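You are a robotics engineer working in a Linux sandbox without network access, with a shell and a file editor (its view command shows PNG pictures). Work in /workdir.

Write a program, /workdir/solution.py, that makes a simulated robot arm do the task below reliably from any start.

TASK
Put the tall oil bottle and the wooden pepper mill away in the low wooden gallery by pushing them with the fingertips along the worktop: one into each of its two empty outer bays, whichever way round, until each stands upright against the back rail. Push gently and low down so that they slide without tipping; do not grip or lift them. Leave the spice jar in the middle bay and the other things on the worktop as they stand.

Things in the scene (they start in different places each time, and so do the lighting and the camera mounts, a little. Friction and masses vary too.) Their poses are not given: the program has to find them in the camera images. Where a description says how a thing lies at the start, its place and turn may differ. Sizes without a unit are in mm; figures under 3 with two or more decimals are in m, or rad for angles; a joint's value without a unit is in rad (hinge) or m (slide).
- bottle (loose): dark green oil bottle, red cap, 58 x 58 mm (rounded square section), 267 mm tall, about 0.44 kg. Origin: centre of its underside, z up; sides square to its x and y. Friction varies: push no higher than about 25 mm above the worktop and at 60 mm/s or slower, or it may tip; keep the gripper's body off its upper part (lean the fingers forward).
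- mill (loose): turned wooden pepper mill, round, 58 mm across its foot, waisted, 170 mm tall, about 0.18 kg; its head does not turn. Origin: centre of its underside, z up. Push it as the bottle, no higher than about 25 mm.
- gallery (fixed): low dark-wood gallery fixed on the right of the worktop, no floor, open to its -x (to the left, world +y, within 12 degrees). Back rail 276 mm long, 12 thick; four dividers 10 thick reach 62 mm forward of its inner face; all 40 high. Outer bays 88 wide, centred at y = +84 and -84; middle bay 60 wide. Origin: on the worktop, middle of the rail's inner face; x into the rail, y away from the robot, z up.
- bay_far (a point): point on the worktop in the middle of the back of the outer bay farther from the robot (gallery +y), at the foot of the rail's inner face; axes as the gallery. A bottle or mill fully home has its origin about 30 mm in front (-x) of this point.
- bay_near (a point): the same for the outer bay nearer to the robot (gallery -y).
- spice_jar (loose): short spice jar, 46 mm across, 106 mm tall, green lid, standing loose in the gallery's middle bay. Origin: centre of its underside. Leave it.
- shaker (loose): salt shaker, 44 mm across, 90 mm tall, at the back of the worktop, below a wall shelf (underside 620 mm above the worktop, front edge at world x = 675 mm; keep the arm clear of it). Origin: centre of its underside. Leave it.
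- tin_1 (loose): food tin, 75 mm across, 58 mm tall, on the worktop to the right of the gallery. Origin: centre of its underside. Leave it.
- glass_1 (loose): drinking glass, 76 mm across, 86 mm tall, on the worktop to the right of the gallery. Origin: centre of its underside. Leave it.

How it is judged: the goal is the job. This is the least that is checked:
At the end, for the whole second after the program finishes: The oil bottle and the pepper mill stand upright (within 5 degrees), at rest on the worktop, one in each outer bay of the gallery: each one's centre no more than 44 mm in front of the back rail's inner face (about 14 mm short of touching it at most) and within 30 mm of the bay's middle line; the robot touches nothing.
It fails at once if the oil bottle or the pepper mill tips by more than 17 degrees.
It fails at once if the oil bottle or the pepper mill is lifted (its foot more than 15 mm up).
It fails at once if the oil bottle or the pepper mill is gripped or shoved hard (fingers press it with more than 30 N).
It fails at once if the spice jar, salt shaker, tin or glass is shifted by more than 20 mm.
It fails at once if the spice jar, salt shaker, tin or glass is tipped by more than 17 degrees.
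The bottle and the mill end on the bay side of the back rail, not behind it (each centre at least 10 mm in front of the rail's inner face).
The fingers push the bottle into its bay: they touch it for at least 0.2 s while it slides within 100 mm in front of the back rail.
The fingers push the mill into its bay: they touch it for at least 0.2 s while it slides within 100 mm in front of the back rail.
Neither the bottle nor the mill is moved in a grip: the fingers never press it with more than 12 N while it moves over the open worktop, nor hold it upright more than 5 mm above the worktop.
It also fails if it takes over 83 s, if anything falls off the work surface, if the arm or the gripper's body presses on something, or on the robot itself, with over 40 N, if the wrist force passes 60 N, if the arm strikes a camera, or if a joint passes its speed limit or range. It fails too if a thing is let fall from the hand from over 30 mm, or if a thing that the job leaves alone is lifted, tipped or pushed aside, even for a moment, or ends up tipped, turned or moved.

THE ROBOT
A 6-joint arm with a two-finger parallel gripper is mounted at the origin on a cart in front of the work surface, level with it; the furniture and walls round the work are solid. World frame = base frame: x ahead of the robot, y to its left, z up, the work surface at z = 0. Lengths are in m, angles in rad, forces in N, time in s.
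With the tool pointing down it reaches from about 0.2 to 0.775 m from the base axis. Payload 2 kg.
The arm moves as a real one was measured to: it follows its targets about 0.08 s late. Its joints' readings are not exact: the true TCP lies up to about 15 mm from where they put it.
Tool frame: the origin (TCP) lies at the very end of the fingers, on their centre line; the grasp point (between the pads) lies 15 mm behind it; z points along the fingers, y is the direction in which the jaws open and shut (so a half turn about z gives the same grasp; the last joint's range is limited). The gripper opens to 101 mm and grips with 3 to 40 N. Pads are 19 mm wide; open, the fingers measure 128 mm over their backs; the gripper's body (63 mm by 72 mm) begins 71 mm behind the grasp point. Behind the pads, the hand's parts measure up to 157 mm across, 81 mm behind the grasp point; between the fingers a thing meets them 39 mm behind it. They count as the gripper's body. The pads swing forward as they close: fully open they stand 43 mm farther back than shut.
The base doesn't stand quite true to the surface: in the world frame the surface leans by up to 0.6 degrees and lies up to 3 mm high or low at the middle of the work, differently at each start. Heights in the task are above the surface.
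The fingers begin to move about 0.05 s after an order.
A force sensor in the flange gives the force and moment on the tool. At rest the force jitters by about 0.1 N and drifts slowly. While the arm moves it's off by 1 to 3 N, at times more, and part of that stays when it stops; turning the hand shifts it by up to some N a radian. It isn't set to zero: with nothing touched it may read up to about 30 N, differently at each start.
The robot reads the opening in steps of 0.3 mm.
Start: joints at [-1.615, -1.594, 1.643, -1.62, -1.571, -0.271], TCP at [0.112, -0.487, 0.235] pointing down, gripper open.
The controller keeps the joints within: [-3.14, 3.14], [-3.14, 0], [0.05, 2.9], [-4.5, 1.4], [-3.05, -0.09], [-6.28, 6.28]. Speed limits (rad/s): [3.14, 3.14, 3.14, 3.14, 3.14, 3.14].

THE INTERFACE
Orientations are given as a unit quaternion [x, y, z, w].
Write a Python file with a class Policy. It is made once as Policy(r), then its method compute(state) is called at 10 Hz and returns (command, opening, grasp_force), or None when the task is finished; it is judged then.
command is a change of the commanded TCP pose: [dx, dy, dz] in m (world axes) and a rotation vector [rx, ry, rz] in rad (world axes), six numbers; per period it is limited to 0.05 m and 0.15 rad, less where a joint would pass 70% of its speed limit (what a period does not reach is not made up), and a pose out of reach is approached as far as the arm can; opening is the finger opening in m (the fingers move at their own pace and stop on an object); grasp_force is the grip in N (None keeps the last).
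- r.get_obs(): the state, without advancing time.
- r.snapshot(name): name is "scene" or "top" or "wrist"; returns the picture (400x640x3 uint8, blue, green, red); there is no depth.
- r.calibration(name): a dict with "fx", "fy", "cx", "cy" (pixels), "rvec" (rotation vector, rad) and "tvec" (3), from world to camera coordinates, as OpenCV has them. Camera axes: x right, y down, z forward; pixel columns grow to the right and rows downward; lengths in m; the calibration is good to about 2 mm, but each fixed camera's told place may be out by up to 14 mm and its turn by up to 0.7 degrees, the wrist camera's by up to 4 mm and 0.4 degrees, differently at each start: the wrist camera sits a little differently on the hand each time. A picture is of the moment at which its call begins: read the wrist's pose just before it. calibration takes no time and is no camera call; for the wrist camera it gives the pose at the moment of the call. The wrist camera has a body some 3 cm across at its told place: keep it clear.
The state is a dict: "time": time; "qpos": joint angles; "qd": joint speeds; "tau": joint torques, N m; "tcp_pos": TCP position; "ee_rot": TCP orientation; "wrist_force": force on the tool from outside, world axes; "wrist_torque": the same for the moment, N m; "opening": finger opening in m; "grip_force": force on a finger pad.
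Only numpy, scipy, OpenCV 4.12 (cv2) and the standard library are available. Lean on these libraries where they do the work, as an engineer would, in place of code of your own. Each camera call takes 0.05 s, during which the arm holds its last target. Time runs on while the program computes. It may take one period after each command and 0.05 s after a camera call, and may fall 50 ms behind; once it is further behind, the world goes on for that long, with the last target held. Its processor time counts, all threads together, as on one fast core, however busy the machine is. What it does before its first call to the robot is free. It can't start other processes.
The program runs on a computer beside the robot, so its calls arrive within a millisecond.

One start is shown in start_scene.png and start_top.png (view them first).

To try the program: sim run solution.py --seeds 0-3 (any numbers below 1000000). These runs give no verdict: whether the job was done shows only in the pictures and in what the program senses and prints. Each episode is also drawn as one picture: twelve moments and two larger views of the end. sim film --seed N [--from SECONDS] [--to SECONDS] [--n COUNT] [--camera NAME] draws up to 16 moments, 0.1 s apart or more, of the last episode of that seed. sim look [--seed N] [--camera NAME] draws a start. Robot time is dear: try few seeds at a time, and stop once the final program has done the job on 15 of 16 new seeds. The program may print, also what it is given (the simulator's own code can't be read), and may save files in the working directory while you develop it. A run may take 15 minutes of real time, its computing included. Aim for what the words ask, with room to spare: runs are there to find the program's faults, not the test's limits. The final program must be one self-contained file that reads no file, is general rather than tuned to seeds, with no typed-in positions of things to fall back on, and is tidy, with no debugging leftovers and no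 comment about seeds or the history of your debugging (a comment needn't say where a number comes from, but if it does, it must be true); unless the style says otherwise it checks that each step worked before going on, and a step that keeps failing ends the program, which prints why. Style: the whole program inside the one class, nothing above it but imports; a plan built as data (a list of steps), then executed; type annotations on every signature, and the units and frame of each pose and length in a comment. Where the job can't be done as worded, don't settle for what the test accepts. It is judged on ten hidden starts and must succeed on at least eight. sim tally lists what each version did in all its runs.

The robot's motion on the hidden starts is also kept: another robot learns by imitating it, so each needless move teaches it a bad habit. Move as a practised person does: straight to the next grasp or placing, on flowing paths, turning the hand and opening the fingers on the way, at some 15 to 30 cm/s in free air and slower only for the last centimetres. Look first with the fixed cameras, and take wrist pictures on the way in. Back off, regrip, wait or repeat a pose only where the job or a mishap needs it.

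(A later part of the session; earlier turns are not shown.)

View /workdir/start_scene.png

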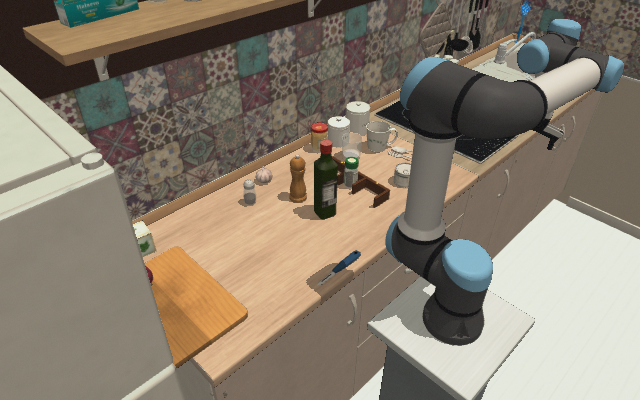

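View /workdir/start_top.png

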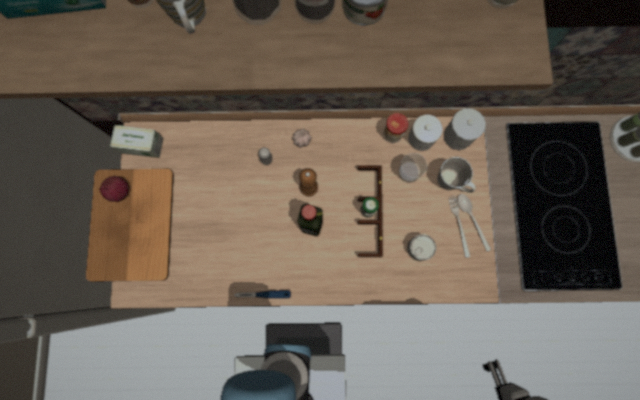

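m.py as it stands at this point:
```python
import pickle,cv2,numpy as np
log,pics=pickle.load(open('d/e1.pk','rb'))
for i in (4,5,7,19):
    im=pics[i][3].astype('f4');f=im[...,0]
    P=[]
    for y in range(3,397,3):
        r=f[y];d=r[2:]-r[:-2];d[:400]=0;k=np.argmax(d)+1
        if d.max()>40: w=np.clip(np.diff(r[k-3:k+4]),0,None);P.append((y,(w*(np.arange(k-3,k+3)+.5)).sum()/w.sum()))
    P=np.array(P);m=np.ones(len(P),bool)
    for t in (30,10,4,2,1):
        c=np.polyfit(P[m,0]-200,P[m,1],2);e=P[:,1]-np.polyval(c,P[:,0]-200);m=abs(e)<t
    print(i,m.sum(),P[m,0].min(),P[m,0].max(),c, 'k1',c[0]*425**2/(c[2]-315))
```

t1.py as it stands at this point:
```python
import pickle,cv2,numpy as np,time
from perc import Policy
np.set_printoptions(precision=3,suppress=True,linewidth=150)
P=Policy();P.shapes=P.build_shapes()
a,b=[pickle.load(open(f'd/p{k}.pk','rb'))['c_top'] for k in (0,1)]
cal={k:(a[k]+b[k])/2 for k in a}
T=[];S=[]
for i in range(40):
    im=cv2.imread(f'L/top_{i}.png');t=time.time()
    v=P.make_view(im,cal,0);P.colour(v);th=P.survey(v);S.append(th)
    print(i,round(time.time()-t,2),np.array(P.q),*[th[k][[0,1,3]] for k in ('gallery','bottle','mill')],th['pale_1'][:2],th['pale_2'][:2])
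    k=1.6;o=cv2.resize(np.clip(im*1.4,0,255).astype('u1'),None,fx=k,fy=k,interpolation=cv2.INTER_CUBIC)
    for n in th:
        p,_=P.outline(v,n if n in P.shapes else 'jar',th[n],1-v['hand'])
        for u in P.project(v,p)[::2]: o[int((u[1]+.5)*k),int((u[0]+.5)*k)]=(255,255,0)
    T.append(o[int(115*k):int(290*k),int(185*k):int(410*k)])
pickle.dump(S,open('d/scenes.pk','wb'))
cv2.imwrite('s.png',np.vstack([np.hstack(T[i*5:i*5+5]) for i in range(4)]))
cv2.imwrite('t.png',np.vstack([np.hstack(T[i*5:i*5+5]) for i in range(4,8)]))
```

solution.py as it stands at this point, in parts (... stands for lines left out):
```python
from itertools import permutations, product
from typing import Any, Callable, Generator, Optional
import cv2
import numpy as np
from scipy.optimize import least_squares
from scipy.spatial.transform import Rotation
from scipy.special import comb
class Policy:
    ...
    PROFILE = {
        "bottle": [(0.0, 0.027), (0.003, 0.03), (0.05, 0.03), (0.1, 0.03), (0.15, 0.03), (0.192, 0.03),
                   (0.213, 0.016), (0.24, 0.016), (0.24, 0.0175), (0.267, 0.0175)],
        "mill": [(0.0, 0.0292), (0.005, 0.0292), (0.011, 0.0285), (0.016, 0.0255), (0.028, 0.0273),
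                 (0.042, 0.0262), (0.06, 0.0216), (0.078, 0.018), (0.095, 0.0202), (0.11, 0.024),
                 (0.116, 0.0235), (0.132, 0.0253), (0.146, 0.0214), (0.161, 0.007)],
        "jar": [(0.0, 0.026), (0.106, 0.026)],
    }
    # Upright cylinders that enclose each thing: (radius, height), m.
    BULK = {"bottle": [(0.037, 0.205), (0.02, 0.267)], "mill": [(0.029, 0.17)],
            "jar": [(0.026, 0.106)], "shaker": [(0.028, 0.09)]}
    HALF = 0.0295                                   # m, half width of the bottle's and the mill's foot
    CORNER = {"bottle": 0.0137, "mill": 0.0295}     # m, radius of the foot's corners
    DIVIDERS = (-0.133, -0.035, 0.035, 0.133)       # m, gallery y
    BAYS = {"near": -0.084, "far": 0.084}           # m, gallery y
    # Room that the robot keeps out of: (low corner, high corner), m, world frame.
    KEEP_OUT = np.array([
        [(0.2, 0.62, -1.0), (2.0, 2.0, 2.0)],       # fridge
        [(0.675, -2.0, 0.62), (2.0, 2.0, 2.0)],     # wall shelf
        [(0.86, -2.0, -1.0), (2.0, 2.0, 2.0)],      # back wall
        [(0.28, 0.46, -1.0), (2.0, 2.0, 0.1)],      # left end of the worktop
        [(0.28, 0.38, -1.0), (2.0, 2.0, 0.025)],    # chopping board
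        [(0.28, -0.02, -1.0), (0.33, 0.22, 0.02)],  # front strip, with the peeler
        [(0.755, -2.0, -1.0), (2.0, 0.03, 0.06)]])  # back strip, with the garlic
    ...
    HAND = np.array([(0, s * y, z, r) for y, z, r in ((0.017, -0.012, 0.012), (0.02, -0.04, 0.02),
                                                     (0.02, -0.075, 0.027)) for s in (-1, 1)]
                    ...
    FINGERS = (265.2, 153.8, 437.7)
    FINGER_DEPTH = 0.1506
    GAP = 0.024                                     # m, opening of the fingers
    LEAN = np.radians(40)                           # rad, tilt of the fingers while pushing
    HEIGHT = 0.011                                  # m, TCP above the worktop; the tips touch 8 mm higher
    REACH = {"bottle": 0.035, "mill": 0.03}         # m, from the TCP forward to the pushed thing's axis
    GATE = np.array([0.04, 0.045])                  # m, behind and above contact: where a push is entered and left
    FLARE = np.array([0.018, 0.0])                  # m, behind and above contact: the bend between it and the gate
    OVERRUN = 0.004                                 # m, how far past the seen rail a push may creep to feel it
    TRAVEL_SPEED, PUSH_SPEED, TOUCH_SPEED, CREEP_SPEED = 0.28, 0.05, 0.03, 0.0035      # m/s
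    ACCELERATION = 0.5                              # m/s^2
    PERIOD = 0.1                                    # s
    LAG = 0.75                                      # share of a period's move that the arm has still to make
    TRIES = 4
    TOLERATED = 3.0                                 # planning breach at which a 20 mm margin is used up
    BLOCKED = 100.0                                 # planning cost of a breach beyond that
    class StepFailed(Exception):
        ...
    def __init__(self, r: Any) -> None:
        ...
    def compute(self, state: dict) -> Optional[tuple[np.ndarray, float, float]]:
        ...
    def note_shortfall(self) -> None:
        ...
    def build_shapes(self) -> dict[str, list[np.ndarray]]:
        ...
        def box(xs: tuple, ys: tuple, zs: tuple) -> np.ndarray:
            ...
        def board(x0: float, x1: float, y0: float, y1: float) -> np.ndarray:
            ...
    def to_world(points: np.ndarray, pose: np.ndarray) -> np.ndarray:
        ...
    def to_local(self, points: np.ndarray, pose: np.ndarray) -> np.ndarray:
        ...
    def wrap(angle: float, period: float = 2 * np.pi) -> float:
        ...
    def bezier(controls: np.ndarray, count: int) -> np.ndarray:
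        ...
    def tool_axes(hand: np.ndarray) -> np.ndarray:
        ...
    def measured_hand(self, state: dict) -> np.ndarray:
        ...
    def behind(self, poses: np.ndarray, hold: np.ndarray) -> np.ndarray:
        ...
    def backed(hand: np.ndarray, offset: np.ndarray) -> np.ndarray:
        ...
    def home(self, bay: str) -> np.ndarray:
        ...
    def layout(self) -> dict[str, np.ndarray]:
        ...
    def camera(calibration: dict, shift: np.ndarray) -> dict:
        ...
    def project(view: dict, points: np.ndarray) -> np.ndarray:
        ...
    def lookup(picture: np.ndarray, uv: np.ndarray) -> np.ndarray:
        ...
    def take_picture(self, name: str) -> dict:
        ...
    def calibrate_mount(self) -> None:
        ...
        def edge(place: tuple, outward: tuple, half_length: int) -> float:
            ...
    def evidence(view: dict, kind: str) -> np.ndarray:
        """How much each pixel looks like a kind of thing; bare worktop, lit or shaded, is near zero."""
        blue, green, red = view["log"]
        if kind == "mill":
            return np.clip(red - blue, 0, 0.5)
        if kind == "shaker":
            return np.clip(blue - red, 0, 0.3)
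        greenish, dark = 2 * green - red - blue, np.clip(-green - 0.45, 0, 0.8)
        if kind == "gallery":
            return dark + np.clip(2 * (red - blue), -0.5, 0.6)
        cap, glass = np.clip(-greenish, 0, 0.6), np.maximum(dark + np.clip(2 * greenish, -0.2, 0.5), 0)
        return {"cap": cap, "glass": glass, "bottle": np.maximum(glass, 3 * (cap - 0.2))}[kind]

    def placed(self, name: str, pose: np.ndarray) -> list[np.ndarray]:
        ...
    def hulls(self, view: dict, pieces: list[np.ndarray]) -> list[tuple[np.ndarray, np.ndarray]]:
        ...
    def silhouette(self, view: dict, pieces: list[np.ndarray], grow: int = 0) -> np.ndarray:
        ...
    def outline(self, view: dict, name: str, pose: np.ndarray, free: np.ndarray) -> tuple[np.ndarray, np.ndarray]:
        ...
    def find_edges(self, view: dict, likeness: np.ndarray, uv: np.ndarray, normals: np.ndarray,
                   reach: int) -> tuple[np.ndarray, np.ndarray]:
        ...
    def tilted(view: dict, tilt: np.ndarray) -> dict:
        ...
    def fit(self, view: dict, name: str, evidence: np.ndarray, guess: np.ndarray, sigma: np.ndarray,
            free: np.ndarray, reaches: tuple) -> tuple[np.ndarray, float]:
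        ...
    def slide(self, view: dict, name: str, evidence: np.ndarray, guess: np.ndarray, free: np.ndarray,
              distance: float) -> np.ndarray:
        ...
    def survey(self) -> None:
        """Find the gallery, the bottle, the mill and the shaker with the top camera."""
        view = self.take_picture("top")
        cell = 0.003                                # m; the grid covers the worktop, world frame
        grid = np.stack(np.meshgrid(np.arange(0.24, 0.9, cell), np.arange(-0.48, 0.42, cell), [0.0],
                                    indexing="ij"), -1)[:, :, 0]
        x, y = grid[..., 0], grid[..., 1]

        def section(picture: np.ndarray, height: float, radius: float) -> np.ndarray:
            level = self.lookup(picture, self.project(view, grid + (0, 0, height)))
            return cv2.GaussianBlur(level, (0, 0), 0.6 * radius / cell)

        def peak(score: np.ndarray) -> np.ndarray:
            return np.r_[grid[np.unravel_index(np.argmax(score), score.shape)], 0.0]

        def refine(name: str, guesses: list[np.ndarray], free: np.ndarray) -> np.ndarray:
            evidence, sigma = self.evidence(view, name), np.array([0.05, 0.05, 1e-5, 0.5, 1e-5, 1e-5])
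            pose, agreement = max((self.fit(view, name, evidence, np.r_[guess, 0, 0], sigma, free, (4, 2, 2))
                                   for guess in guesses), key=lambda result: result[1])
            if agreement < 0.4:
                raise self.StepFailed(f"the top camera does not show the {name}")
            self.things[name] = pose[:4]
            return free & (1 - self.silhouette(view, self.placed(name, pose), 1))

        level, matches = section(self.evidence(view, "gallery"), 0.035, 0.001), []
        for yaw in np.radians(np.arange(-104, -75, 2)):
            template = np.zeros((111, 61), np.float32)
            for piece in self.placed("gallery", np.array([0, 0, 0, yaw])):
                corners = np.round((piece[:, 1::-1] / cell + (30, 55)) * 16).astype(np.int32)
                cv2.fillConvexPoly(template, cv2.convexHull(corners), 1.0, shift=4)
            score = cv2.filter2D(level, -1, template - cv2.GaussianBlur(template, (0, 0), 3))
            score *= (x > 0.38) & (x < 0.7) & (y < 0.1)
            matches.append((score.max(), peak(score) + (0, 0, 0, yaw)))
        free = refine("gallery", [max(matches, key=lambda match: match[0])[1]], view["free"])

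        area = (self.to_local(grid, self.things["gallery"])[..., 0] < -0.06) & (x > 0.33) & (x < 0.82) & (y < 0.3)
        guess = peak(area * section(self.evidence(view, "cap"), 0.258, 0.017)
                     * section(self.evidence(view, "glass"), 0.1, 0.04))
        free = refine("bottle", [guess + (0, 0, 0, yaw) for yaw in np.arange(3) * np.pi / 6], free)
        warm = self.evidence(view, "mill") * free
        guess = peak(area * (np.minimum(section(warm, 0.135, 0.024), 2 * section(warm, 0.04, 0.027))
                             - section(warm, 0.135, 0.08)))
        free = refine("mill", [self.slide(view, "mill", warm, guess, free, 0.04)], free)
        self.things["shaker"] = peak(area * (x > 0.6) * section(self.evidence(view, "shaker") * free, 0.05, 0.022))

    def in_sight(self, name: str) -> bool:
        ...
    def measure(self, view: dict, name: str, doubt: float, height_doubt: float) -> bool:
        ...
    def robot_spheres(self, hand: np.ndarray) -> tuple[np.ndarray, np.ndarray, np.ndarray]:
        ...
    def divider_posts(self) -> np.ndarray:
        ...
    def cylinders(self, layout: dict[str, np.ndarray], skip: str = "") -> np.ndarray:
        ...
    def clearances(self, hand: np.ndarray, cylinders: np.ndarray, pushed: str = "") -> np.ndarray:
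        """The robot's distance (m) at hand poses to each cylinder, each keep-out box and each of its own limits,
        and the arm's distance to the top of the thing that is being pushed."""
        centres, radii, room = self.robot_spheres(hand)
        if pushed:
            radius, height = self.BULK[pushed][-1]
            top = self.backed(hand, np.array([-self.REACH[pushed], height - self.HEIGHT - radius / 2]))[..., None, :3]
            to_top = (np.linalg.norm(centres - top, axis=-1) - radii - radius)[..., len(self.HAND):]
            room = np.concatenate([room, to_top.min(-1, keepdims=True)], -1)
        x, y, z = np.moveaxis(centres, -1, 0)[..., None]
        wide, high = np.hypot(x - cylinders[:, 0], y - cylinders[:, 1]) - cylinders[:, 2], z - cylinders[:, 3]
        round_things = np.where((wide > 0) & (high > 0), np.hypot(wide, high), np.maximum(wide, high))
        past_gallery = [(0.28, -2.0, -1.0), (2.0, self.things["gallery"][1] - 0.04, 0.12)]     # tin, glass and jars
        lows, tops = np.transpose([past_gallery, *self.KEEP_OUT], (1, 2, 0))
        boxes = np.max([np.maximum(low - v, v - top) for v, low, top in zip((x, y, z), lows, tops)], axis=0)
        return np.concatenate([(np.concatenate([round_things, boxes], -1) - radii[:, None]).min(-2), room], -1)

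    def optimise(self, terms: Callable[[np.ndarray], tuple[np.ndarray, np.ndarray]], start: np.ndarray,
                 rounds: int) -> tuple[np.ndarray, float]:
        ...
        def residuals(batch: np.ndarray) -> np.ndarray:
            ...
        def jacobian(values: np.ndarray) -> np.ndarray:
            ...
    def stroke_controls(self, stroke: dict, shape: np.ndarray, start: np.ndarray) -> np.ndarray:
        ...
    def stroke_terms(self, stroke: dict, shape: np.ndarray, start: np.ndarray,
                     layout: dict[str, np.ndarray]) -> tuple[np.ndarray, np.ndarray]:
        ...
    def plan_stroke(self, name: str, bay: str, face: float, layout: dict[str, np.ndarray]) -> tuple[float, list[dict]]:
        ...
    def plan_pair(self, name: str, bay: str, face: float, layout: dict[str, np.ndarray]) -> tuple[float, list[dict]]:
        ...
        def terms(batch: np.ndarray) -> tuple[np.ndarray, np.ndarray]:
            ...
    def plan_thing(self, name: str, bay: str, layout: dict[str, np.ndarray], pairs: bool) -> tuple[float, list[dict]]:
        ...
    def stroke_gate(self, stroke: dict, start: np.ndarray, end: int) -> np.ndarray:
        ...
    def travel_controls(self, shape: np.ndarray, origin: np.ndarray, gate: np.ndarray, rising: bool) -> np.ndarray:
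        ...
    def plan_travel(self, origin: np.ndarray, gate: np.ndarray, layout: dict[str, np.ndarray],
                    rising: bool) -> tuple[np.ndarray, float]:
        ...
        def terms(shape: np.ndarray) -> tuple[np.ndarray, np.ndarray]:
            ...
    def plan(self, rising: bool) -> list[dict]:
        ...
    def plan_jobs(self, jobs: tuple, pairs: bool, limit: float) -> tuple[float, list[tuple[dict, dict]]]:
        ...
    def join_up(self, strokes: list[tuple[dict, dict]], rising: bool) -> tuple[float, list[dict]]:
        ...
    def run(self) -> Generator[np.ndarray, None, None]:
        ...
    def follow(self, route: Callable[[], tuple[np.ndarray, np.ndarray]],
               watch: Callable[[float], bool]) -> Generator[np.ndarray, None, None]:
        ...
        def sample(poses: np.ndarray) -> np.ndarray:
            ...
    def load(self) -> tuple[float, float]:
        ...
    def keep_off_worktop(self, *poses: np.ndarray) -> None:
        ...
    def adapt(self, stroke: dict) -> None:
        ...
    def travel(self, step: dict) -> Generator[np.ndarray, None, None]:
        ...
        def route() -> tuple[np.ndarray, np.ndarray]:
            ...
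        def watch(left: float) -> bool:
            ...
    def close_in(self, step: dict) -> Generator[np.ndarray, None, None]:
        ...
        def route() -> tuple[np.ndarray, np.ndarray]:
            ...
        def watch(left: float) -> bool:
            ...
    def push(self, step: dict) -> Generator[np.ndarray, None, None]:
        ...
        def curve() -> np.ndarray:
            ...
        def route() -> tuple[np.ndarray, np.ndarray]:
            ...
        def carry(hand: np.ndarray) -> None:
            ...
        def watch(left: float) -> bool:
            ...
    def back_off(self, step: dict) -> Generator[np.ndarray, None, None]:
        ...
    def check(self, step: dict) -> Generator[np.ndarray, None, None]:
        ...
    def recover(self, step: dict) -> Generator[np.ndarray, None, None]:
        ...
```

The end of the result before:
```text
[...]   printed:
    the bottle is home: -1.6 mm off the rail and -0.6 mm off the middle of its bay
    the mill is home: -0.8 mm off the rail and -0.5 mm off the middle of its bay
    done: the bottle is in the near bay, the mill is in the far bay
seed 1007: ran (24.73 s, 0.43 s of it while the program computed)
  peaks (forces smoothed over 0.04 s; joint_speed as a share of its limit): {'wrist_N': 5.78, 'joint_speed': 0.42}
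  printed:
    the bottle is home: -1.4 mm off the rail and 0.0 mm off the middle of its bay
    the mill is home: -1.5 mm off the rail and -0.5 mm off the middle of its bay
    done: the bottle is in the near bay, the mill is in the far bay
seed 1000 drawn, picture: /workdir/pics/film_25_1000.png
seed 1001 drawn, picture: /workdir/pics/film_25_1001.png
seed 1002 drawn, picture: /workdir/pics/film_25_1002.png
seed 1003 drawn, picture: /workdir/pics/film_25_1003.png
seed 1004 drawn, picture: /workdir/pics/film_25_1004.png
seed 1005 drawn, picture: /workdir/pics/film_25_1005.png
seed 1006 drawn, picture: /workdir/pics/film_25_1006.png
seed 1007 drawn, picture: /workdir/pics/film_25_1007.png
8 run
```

```bash
cd /workdir; sim run solution.py --seeds 1008-1015 | grep -v drawn; cat > m.py <<'E'
import cv2,numpy as np,glob
T=[]
for s in range(1000,1016):
    im=cv2.imread(sorted(glob.glob(f'pics/film_*_{s}.png'))[-1])
    a=cv2.resize(im[60:170,60:230],None,fx=1.45,fy=1.45,interpolation=cv2.INTER_CUBIC);b=cv2.resize(im[510:620,960:1130],None,fx=1.45,fy=1.45,interpolation=cv2.INTER_CUBIC)
    top=np.hstack([a,b]);w=top.shape[1];bot=np.hstack([cv2.resize(im[675:,:600],(w//2,200),interpolation=cv2.INTER_AREA),cv2.resize(im[780:1020,750:1070],(w-w//2,200),interpolation=cv2.INTER_AREA)])
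    o=np.vstack([top,bot]);cv2.putText(o,str(s),(3,18),0,.6,(0,255,255),2);T.append(o)
cv2.imwrite('s.png',np.vstack([np.hstack(T[i*4:i*4+4]) for i in range(4)]))
E
python3 m.py; sim tally
```

View /workdir/s.png

```text
seed 1008: ran (18.07 s, 0.57 s of it while the program computed)
  peaks (forces smoothed over 0.04 s; joint_speed as a share of its limit): {'wrist_N': 7.35, 'joint_speed': 0.45}
  printed:
    the mill is home: -1.8 mm off the rail and -0.4 mm off the middle of its bay
    the bottle is home: -1.6 mm off the rail and 0.0 mm off the middle of its bay
    done: the mill is in the near bay, the bottle is in the far bay
seed 1009: ran (25.01 s, 0.56 s of it while the program computed)
  peaks (forces smoothed over 0.04 s; joint_speed as a share of its limit): {'wrist_N': 6.81, 'joint_speed': 0.5}
  printed:
    the mill is home: -0.6 mm off the rail and -0.7 mm off the middle of its bay
    the bottle is home: -1.3 mm off the rail and -0.6 mm off the middle of its bay
    done: the mill is in the near bay, the bottle is in the far bay
seed 1010: ran (21.36 s, 0.56 s of it while the program computed)
  peaks (forces smoothed over 0.04 s; joint_speed as a share of its limit): {'wrist_N': 8.63, 'joint_speed': 0.53}
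  printed:
    the bottle is home: -0.8 mm off the rail and -0.6 mm off the middle of its bay
    the mill is home: -1.2 mm off the rail and -0.8 mm off the middle of its bay
    done: the bottle is in the near bay, the mill is in the far bay
seed 1011: ran (27.96 s, 0.56 s of it while the program computed)
  peaks (forces smoothed over 0.04 s; joint_speed as a share of its limit): {'wrist_N': 8.02, 'joint_speed': 0.35}
  printed:
    the mill is home: -0.2 mm off the rail and -0.0 mm off the middle of its bay
    the bottle is home: -0.5 mm off the rail and -0.1 mm off the middle of its bay
    done: the mill is in the far bay, the bottle is in the near bay
seed 1012: ran (24.77 s, 0.52 s of it while the program computed)
  peaks (forces smoothed over 0.04 s; joint_speed as a share of its limit): {'wrist_N': 10.53, 'joint_speed': 0.43}
  printed:
    the bottle is home: -1.6 mm off the rail and -0.2 mm off the middle of its bay
    the mill is home: -1.0 mm off the rail and 0.1 mm off the middle of its bay
    done: the bottle is in the near bay, the mill is in the far bay
seed 1013: ran (27.32 s, 0.47 s of it while the program computed)
  peaks (forces smoothed over 0.04 s; joint_speed as a share of its limit): {'wrist_N': 7.66, 'joint_speed': 0.47}
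  printed:
    the mill is home: -1.1 mm off the rail and -0.2 mm off the middle of its bay
    the bottle is home: -1.0 mm off the rail and -0.2 mm off the middle of its bay
    done: the mill is in the near bay, the bottle is in the far bay
seed 1014: ran (26.25 s, 0.45 s of it while the program computed)
  peaks (forces smoothed over 0.04 s; joint_speed as a share of its limit): {'wrist_N': 5.08, 'joint_speed': 0.43}
  printed:
    the bottle is home: -1.1 mm off the rail and -1.1 mm off the middle of its bay
    the mill is home: -1.0 mm off the rail and 0.1 mm off the middle of its bay
    done: the bottle is in the far bay, the mill is in the near bay
seed 1015: ran (2.58 s, 1.03 s of it while the program computed)
  peaks (forces smoothed over 0.04 s; joint_speed as a share of its limit): {'wrist_N': 0.02, 'joint_speed': 0.0}
  printed:
    a step failed: the top camera does not show the mill
    a step failed: the top camera does not show the mill
    a step failed: the top camera does not show the mill
    a step failed: the top camera does not show the mill
    giving up: the top camera does not show the mill
8 run
version 1, probe.py: 3 runs, on seeds 0-1,25; peak wrist force 0 N, highest fall 0 mm, largest shift of a thing to be left alone 0 mm
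version 2, probe2.py: 1 runs, on seeds 1; peak wrist force 6 N, highest fall 0 mm, largest shift of a thing to be left alone 0 mm
version 3, probe2.py: 1 runs, on seeds 1; peak wrist force 10 N, highest fall 0 mm, largest shift of a thing to be left alone 0 mm
version 4, dev.py: 1 runs, on seeds 1; peak wrist force 19 N, highest fall 0 mm, largest shift of a thing to be left alone 0 mm
version 5, dev.py: 4 runs, on seeds 4,12,20,25; peak wrist force 8 N, highest fall 0 mm, largest shift of a thing to be left alone 0 mm
version 6, dev.py: 4 runs, on seeds 0,18,24-25; peak wrist force 9 N, highest fall 0 mm, largest shift of a thing to be left alone 0 mm
version 7, dev.py: 1 runs, on seeds 30; peak wrist force 27 N, highest fall 0 mm, largest shift of a thing to be left alone 0 mm
version 8, dev.py: 1 runs, on seeds 30; peak wrist force 7 N, highest fall 0 mm, largest shift of a thing to be left alone 0 mm
version 9, dev.py: 1 runs, on seeds 38; peak wrist force 6 N, highest fall 0 mm, largest shift of a thing to be left alone 0 mm
version 10, solution.py as it stands: 16 runs, on seeds 1000-1015; peak wrist force 13 N, highest fall 0 mm, largest shift of a thing to be left alone 0 mm
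Traceback (most recent call last):
  File "/workdir/m.py", line 4, in <module>
    im=cv2.imread(sorted(glob.glob(f'pics/film_*_{s}.png'))[-1])
                  ~~~~~~~~~~~~~~~~~~~~~~~~~~~~~~~~~~~~~~~~~^^^^
IndexError: list index out of range
```

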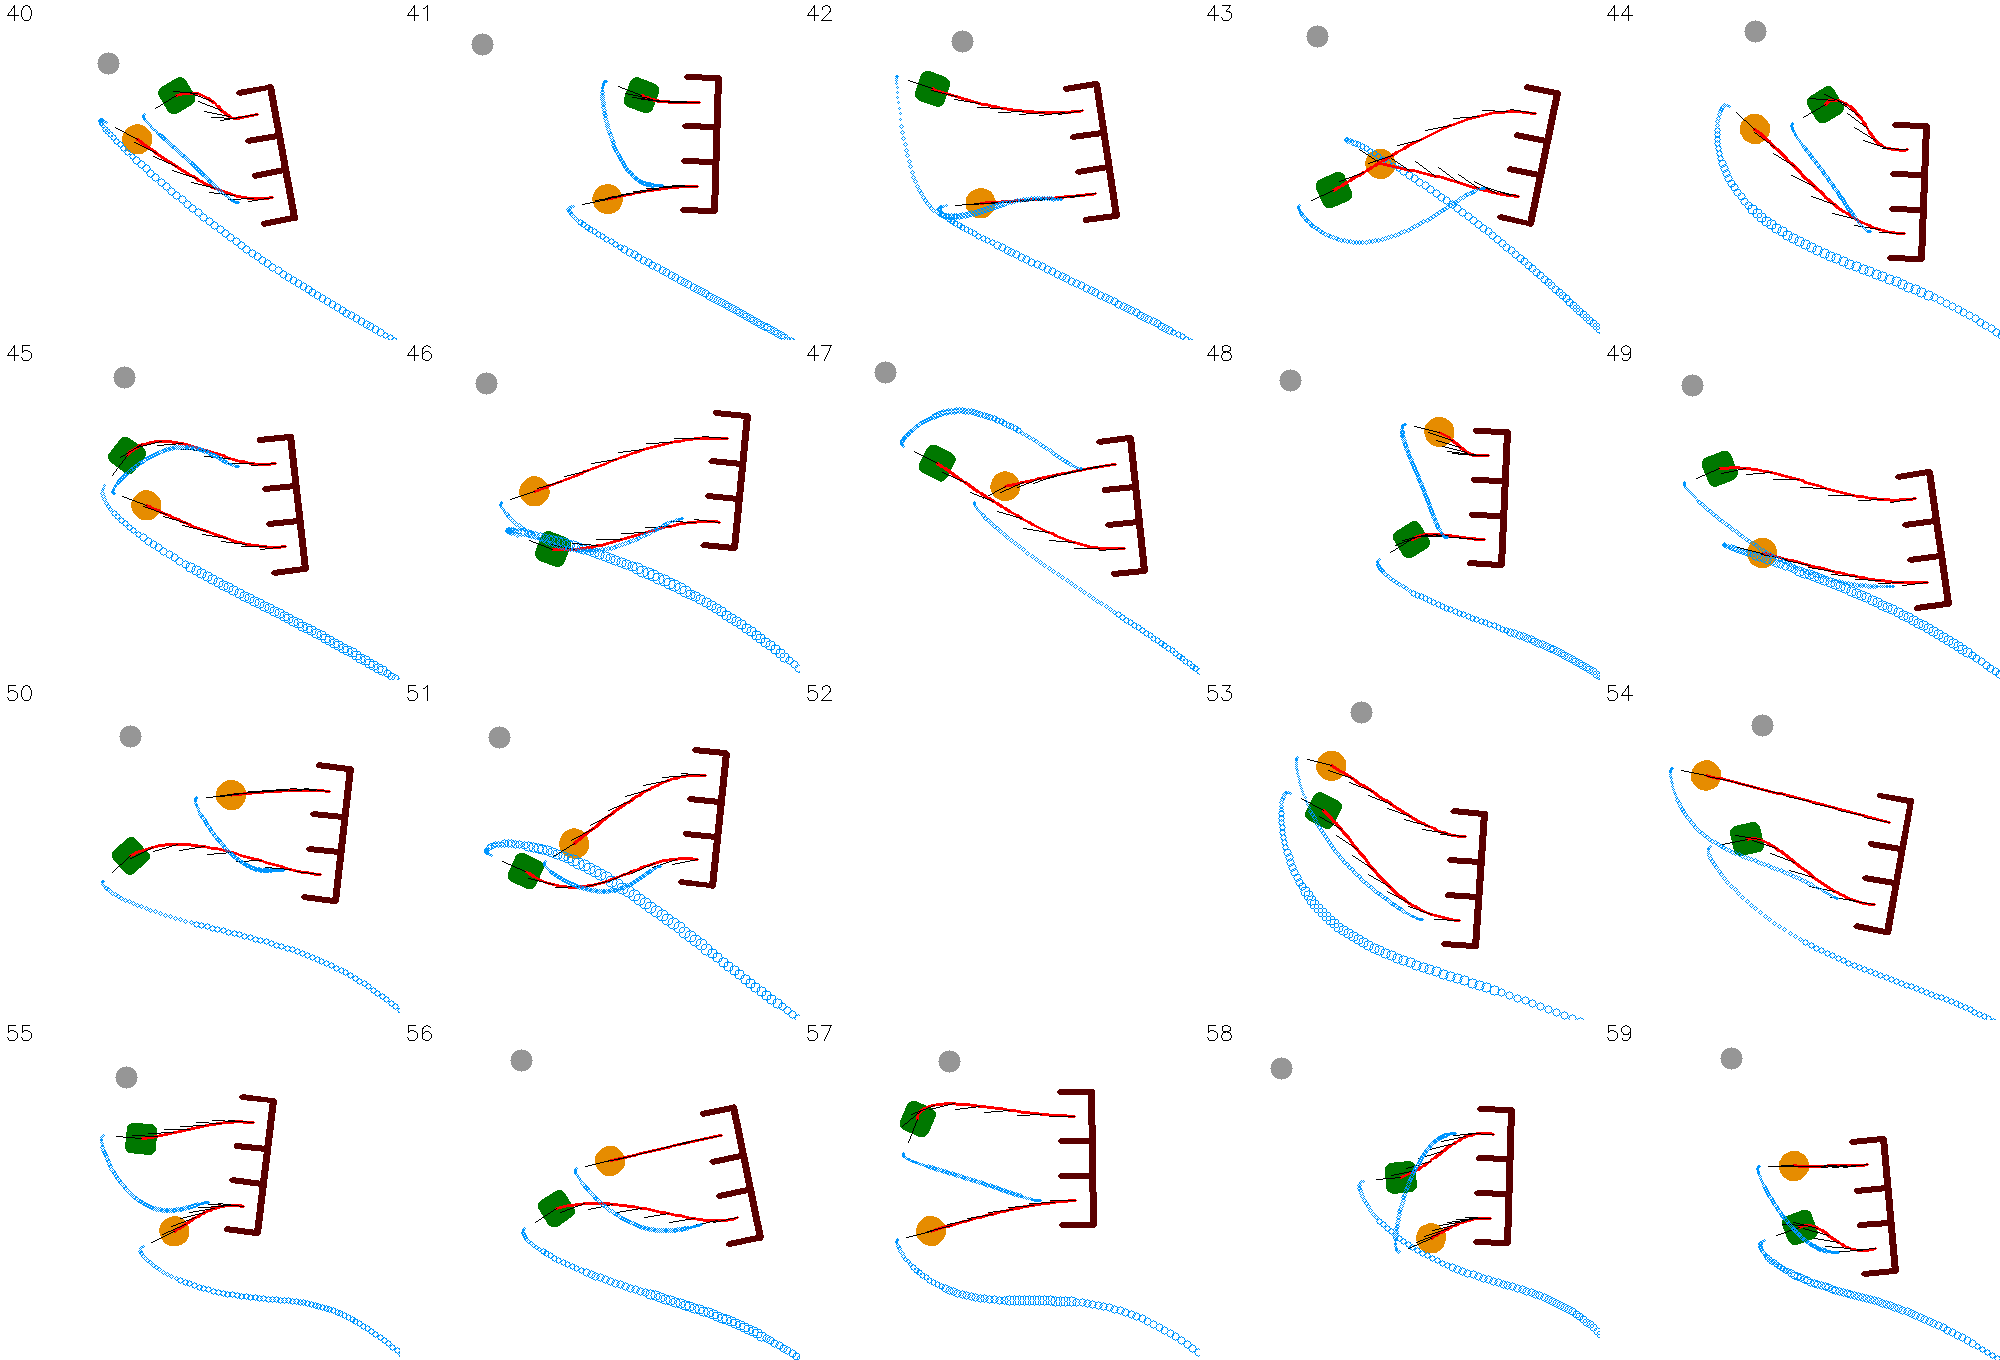

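```bash
cd /workdir; sed -i 's/range(1000,1016)/range(1000,1015)/; s/^cv2.imwrite/T.append(T[0]*0);cv2.imwrite/' m.py; python3 m.py; p=$(sim look --seed 1015 --camera top | awk '{print $2}'); cp $p L/top_1015.png; cat > t9.py <<'E'
import pickle,cv2,numpy as np
from solution import Policy
np.set_printoptions(precision=3,suppress=True,linewidth=170)
D=[pickle.load(open(f'd/p{k}.pk','rb')) for k in (0,1,37)]
class Rb:
    def get_obs(s): return D[0]['st']
    def calibration(s,n): return s.c
    def snapshot(s,n): return s.im
r=Rb();r.im=cv2.imread('L/top_1015.png')
for k in range(3):
    r.c=D[k]['c_top'];P=Policy(r);f=P.fit
    def fit(*a):
        o=f(*a)
        if a[1]=='mill': print(a[3],o)
        return o
    P.fit=fit
    try:P.survey()
    except P.StepFailed as e: print(e)
    print(P.things)
v=P.take_picture('top');e=cv2.applyColorMap((P.evidence(v,'mill')*500).astype('u1'),cv2.COLORMAP_TURBO)
cv2.imwrite('t.png',cv2.resize(np.hstack([r.im[100:320,150:430],e[100:320,150:430]]),None,fx=3,fy=3,interpolation=cv2.INTER_CUBIC))
E
python3 t9.py
```

View /workdir/s.png

View /workdir/t.png

```text
[ 0.775 -0.304  0.     0.     0.     0.   ] (array([ 0.785, -0.31 ,  0.   , -0.086,  0.   , -0.   ]), 0.353515625)
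the top camera does not show the mill
{'gallery': array([ 0.495, -0.303, -0.   , -1.737]), 'bottle': array([ 0.639,  0.153, -0.   ,  0.265])}
[ 0.827 -0.298  0.     0.     0.     0.   ] (array([ 0.836, -0.306,  0.   , -0.087, -0.   ,  0.   ]), 0.37777777777777777)
the top camera does not show the mill
{'gallery': array([ 0.54 , -0.3  , -0.   , -1.729]), 'bottle': array([ 0.679,  0.166, -0.   ,  0.16 ])}
[ 0.804 -0.322  0.     0.     0.     0.   ] (array([ 0.809, -0.321,  0.   , -0.066,  0.   , -0.   ]), 0.38911290322580644)
the top camera does not show the mill
{'gallery': array([ 0.51 , -0.332, -0.   , -1.702]), 'bottle': array([ 0.634,  0.139, -0.   ,  0.179])}
```

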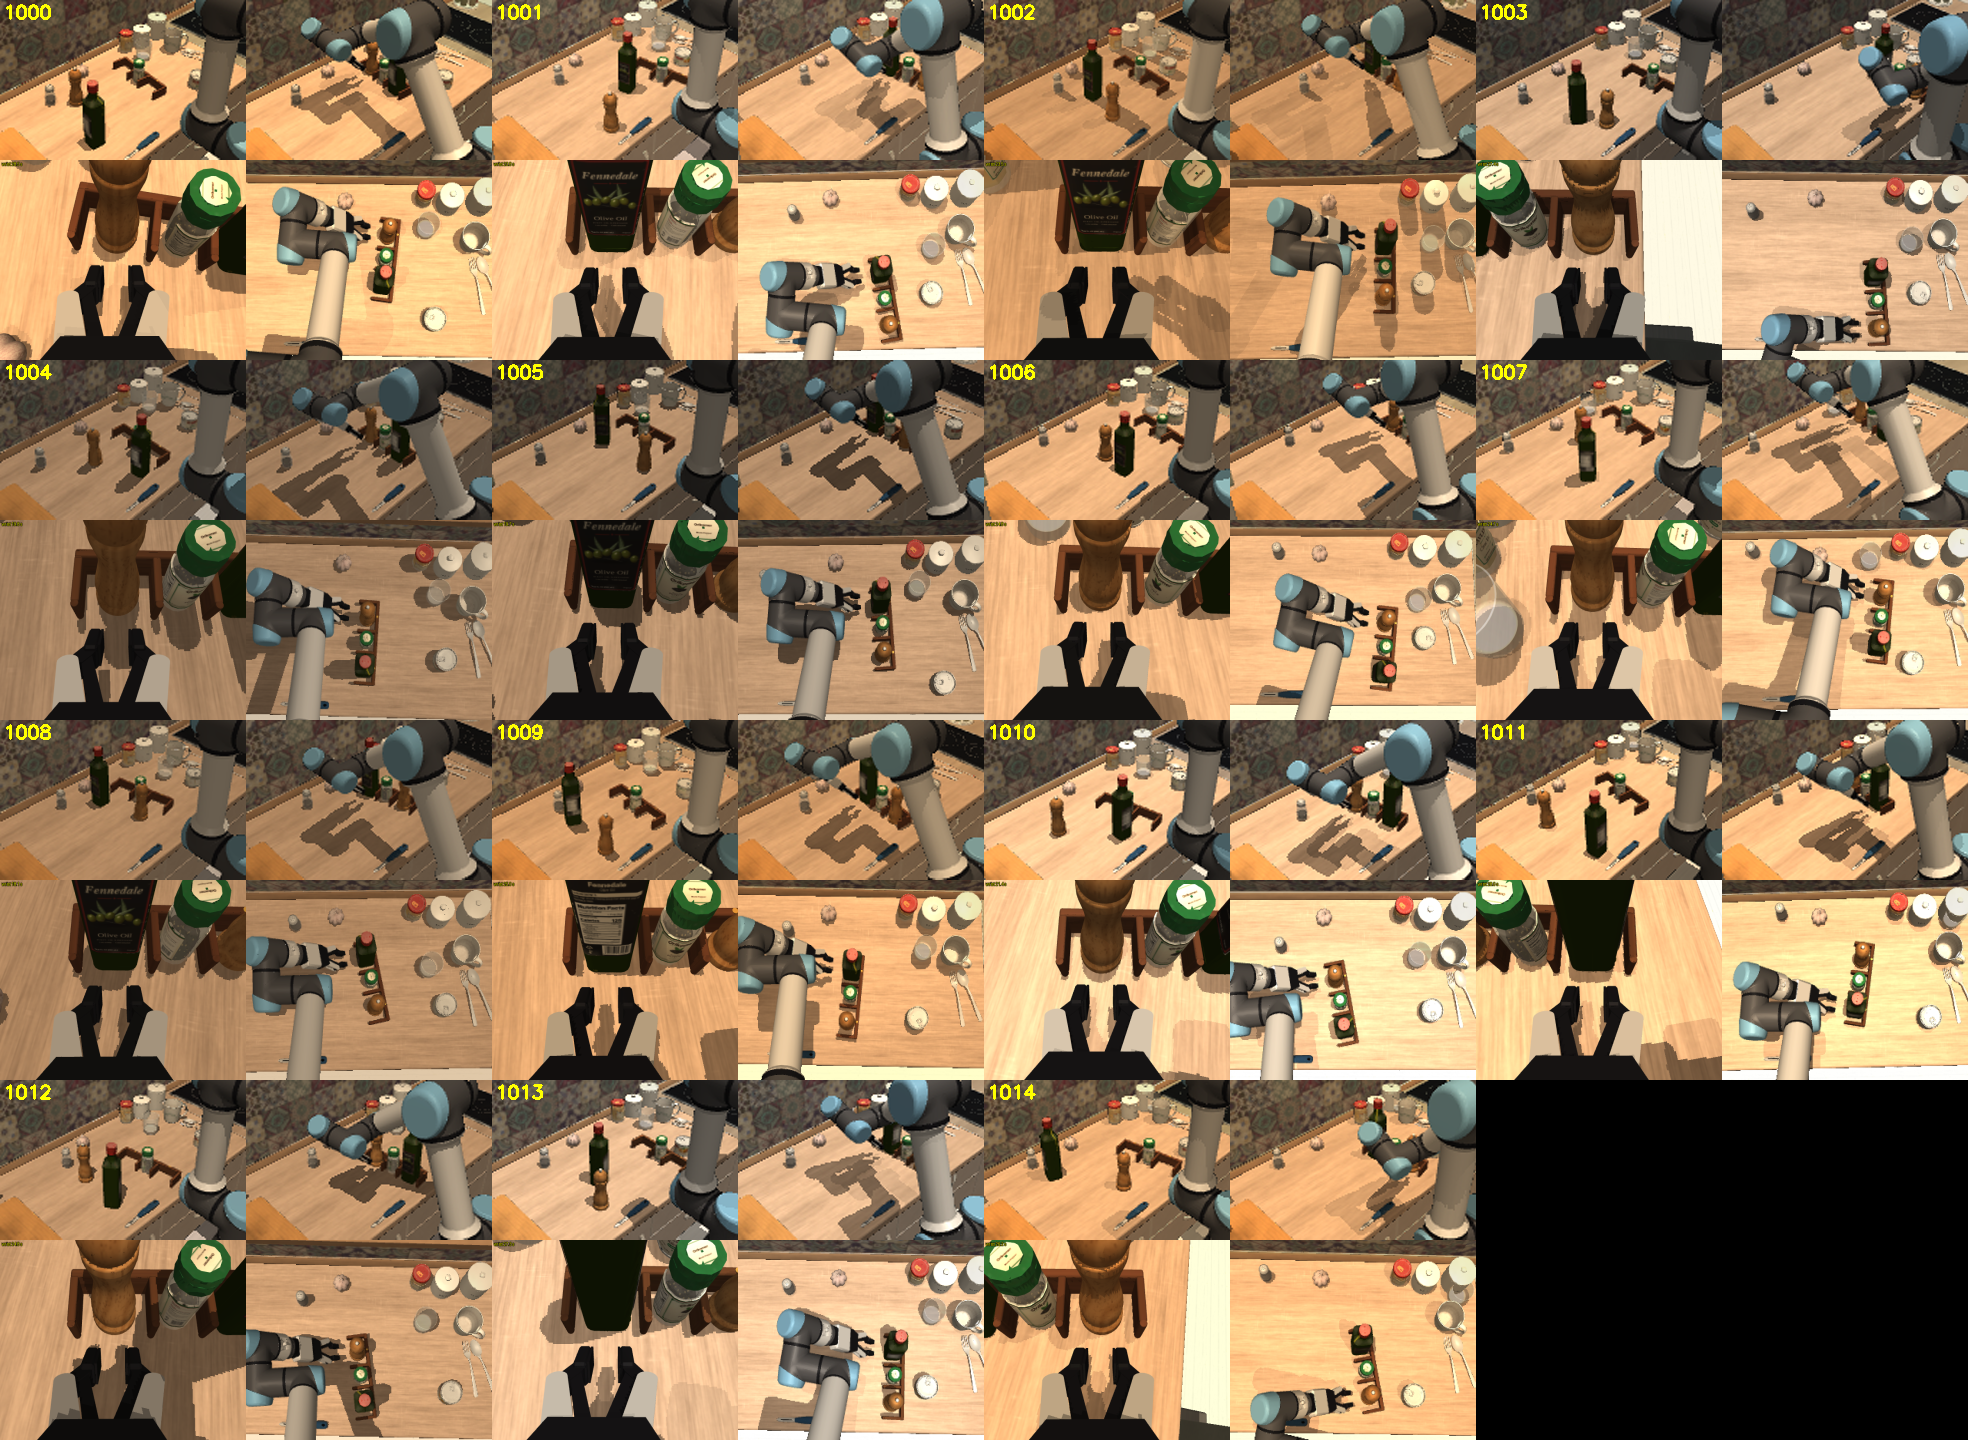

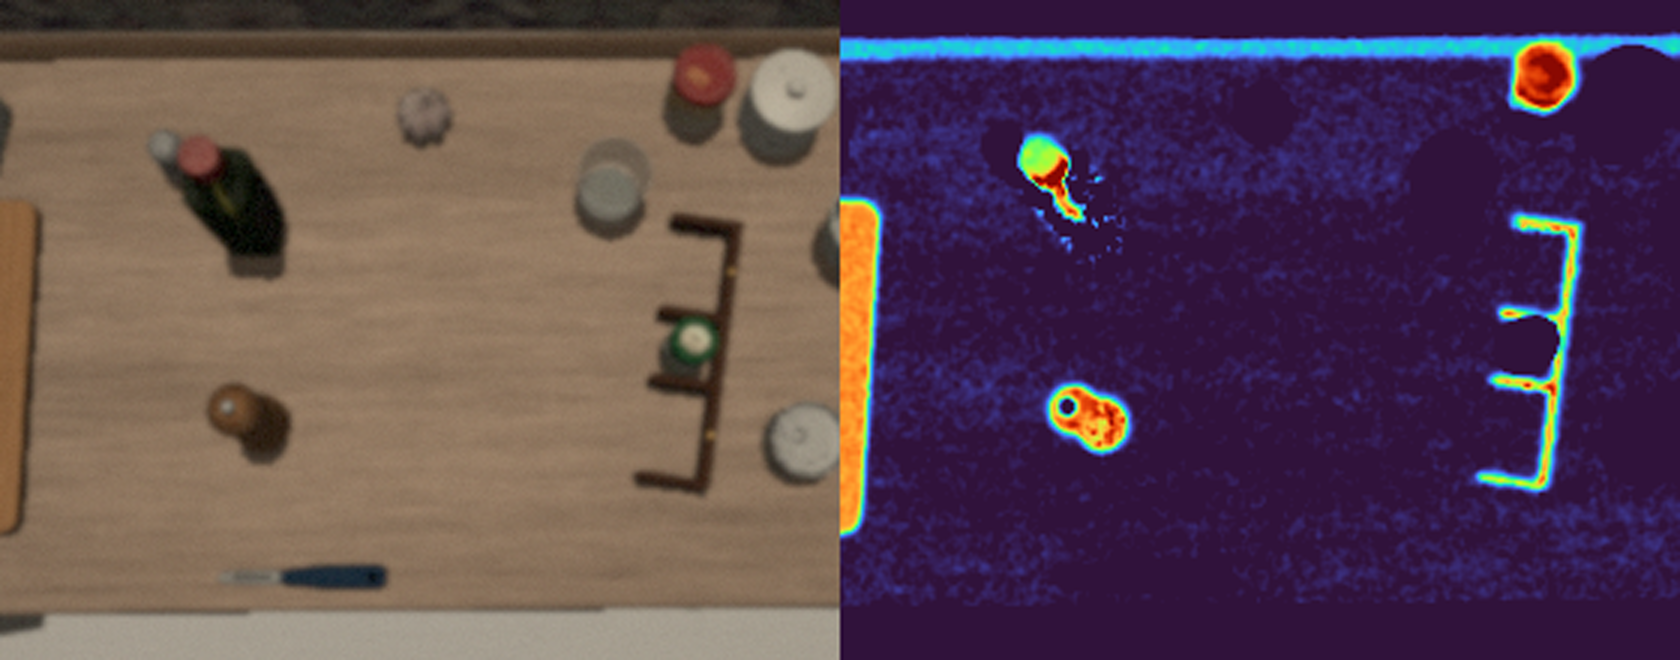

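```bash
cd /workdir; for s in $(seq 1000 1014) $(seq 40 83); do p=$(sim look --seed $s --camera top | awk '{print $2}'); mv $p L/top_$s.png; done
python3 - <<'E'
s=open('solution.py').read()
def rep(a,b):
    global s
    assert a in s,a
    s=s.replace(a,b)
rep('''        area = (self.to_local(grid, self.things["gallery"])[..., 0] < -0.06) & (x > 0.33) & (x < 0.82) & (y < 0.3)
''','''        into, along, _ = np.moveaxis(self.to_local(grid, self.things["gallery"]), -1, 0)      # m, gallery frame
        area = (into < -0.06) & (x > 0.33) & (x < 0.82) & (y > self.things["gallery"][1] + 0.06) & (y < 0.3)
''')
rep('''        self.things["shaker"] = peak(area * (x > 0.6) * section(self.evidence(view, "shaker") * free, 0.05, 0.022))
''','''        pale = self.evidence(view, "pale") * free
        self.things["shaker"] = peak(area * (x > 0.6) * (y > -0.1) * section(pale, 0.05, 0.022))
        beside = ((np.abs(along) > 0.16) | (into > 0.04)) & (x > 0.58) & (x < 0.76) & (y > -0.41) & (y < -0.12)
        self.things["glass"] = peak(beside * section(pale, 0.03, 0.038))
''')
rep('if kind == "shaker":','if kind == "pale":')
rep('cap, glass = np.clip','cap, body = np.clip');rep('"glass": glass, "bottle": np.maximum(glass,','"body": body, "bottle": np.maximum(body,');rep('self.evidence(view, "glass")','self.evidence(view, "body")')
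rep('"shaker": [(0.028, 0.09)]}','"shaker": [(0.028, 0.09)], "glass": [(0.04, 0.086)]}')
rep("the mill and the shaker with the top","the mill, the shaker and the glass with the top")
rep("     # tin, glass and jars","     # tin, mug and jars")
open('solution.py','w').write(s)
E
cat > t10.py <<'E'
import pickle,cv2,numpy as np
from solution import Policy
np.set_printoptions(precision=3,suppress=True,linewidth=170)
D=[pickle.load(open(f'd/p{k}.pk','rb')) for k in (0,1,37)]
cal={k:sum(d['c_top'][k] for d in D)/3 for k in D[0]['c_top']}
class Rb:
    def get_obs(s): return D[0]['st']
    def calibration(s,n): return cal
    def snapshot(s,n): return s.im
r=Rb();T=[];S=[];A=[]
for i in list(range(84))+list(range(1000,1016)):
    r.im=cv2.imread(f'L/top_{i}.png');P=Policy(r);f=P.fit;q={}
    def fit(*a):
        o=f(*a);q[a[1]]=max(q.get(a[1],0),o[1]);return o
    P.fit=fit
    try:P.survey()
    except P.StepFailed as e: print(i,e);continue
    A.append(list(q.values()));S.append(P.things);v=P.take_picture('top');o=np.clip(r.im*1.3,0,255).astype('u1')
    a=np.linspace(0,6.28,30)
    for n,rad in(('glass',.04),('shaker',.028),('mill',.029),('bottle',.037)):
        cv2.polylines(o,[np.round(P.project(v,P.things[n][:3]+rad*np.c_[np.cos(a),np.sin(a),0*a])*4).astype('i4')],True,(255,255,0),1,cv2.LINE_AA,2)
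    cv2.putText(o,str(i),(215,275),0,.5,(0,0,0));T.append(cv2.resize(o[115:280,210:455],None,fx=.83,fy=.83,interpolation=cv2.INTER_AREA))
    g=P.to_local(P.things['glass'][:3],P.things['gallery'])
    if g[0]<-.03: print(i,'glass',g[:2])
print(len(S),np.min(A,0));pickle.dump(S,open('d/scenes.pk','wb'))
cv2.imwrite('s.png',np.vstack([np.hstack(T[i*10:i*10+10]) for i in range(len(T)//10)]))
E
OMP_NUM_THREADS=1 python3 t10.py
```

View /workdir/s.png

```text
1007 glass [-0.085  0.186]
100 [0.783 0.847 0.699]
```

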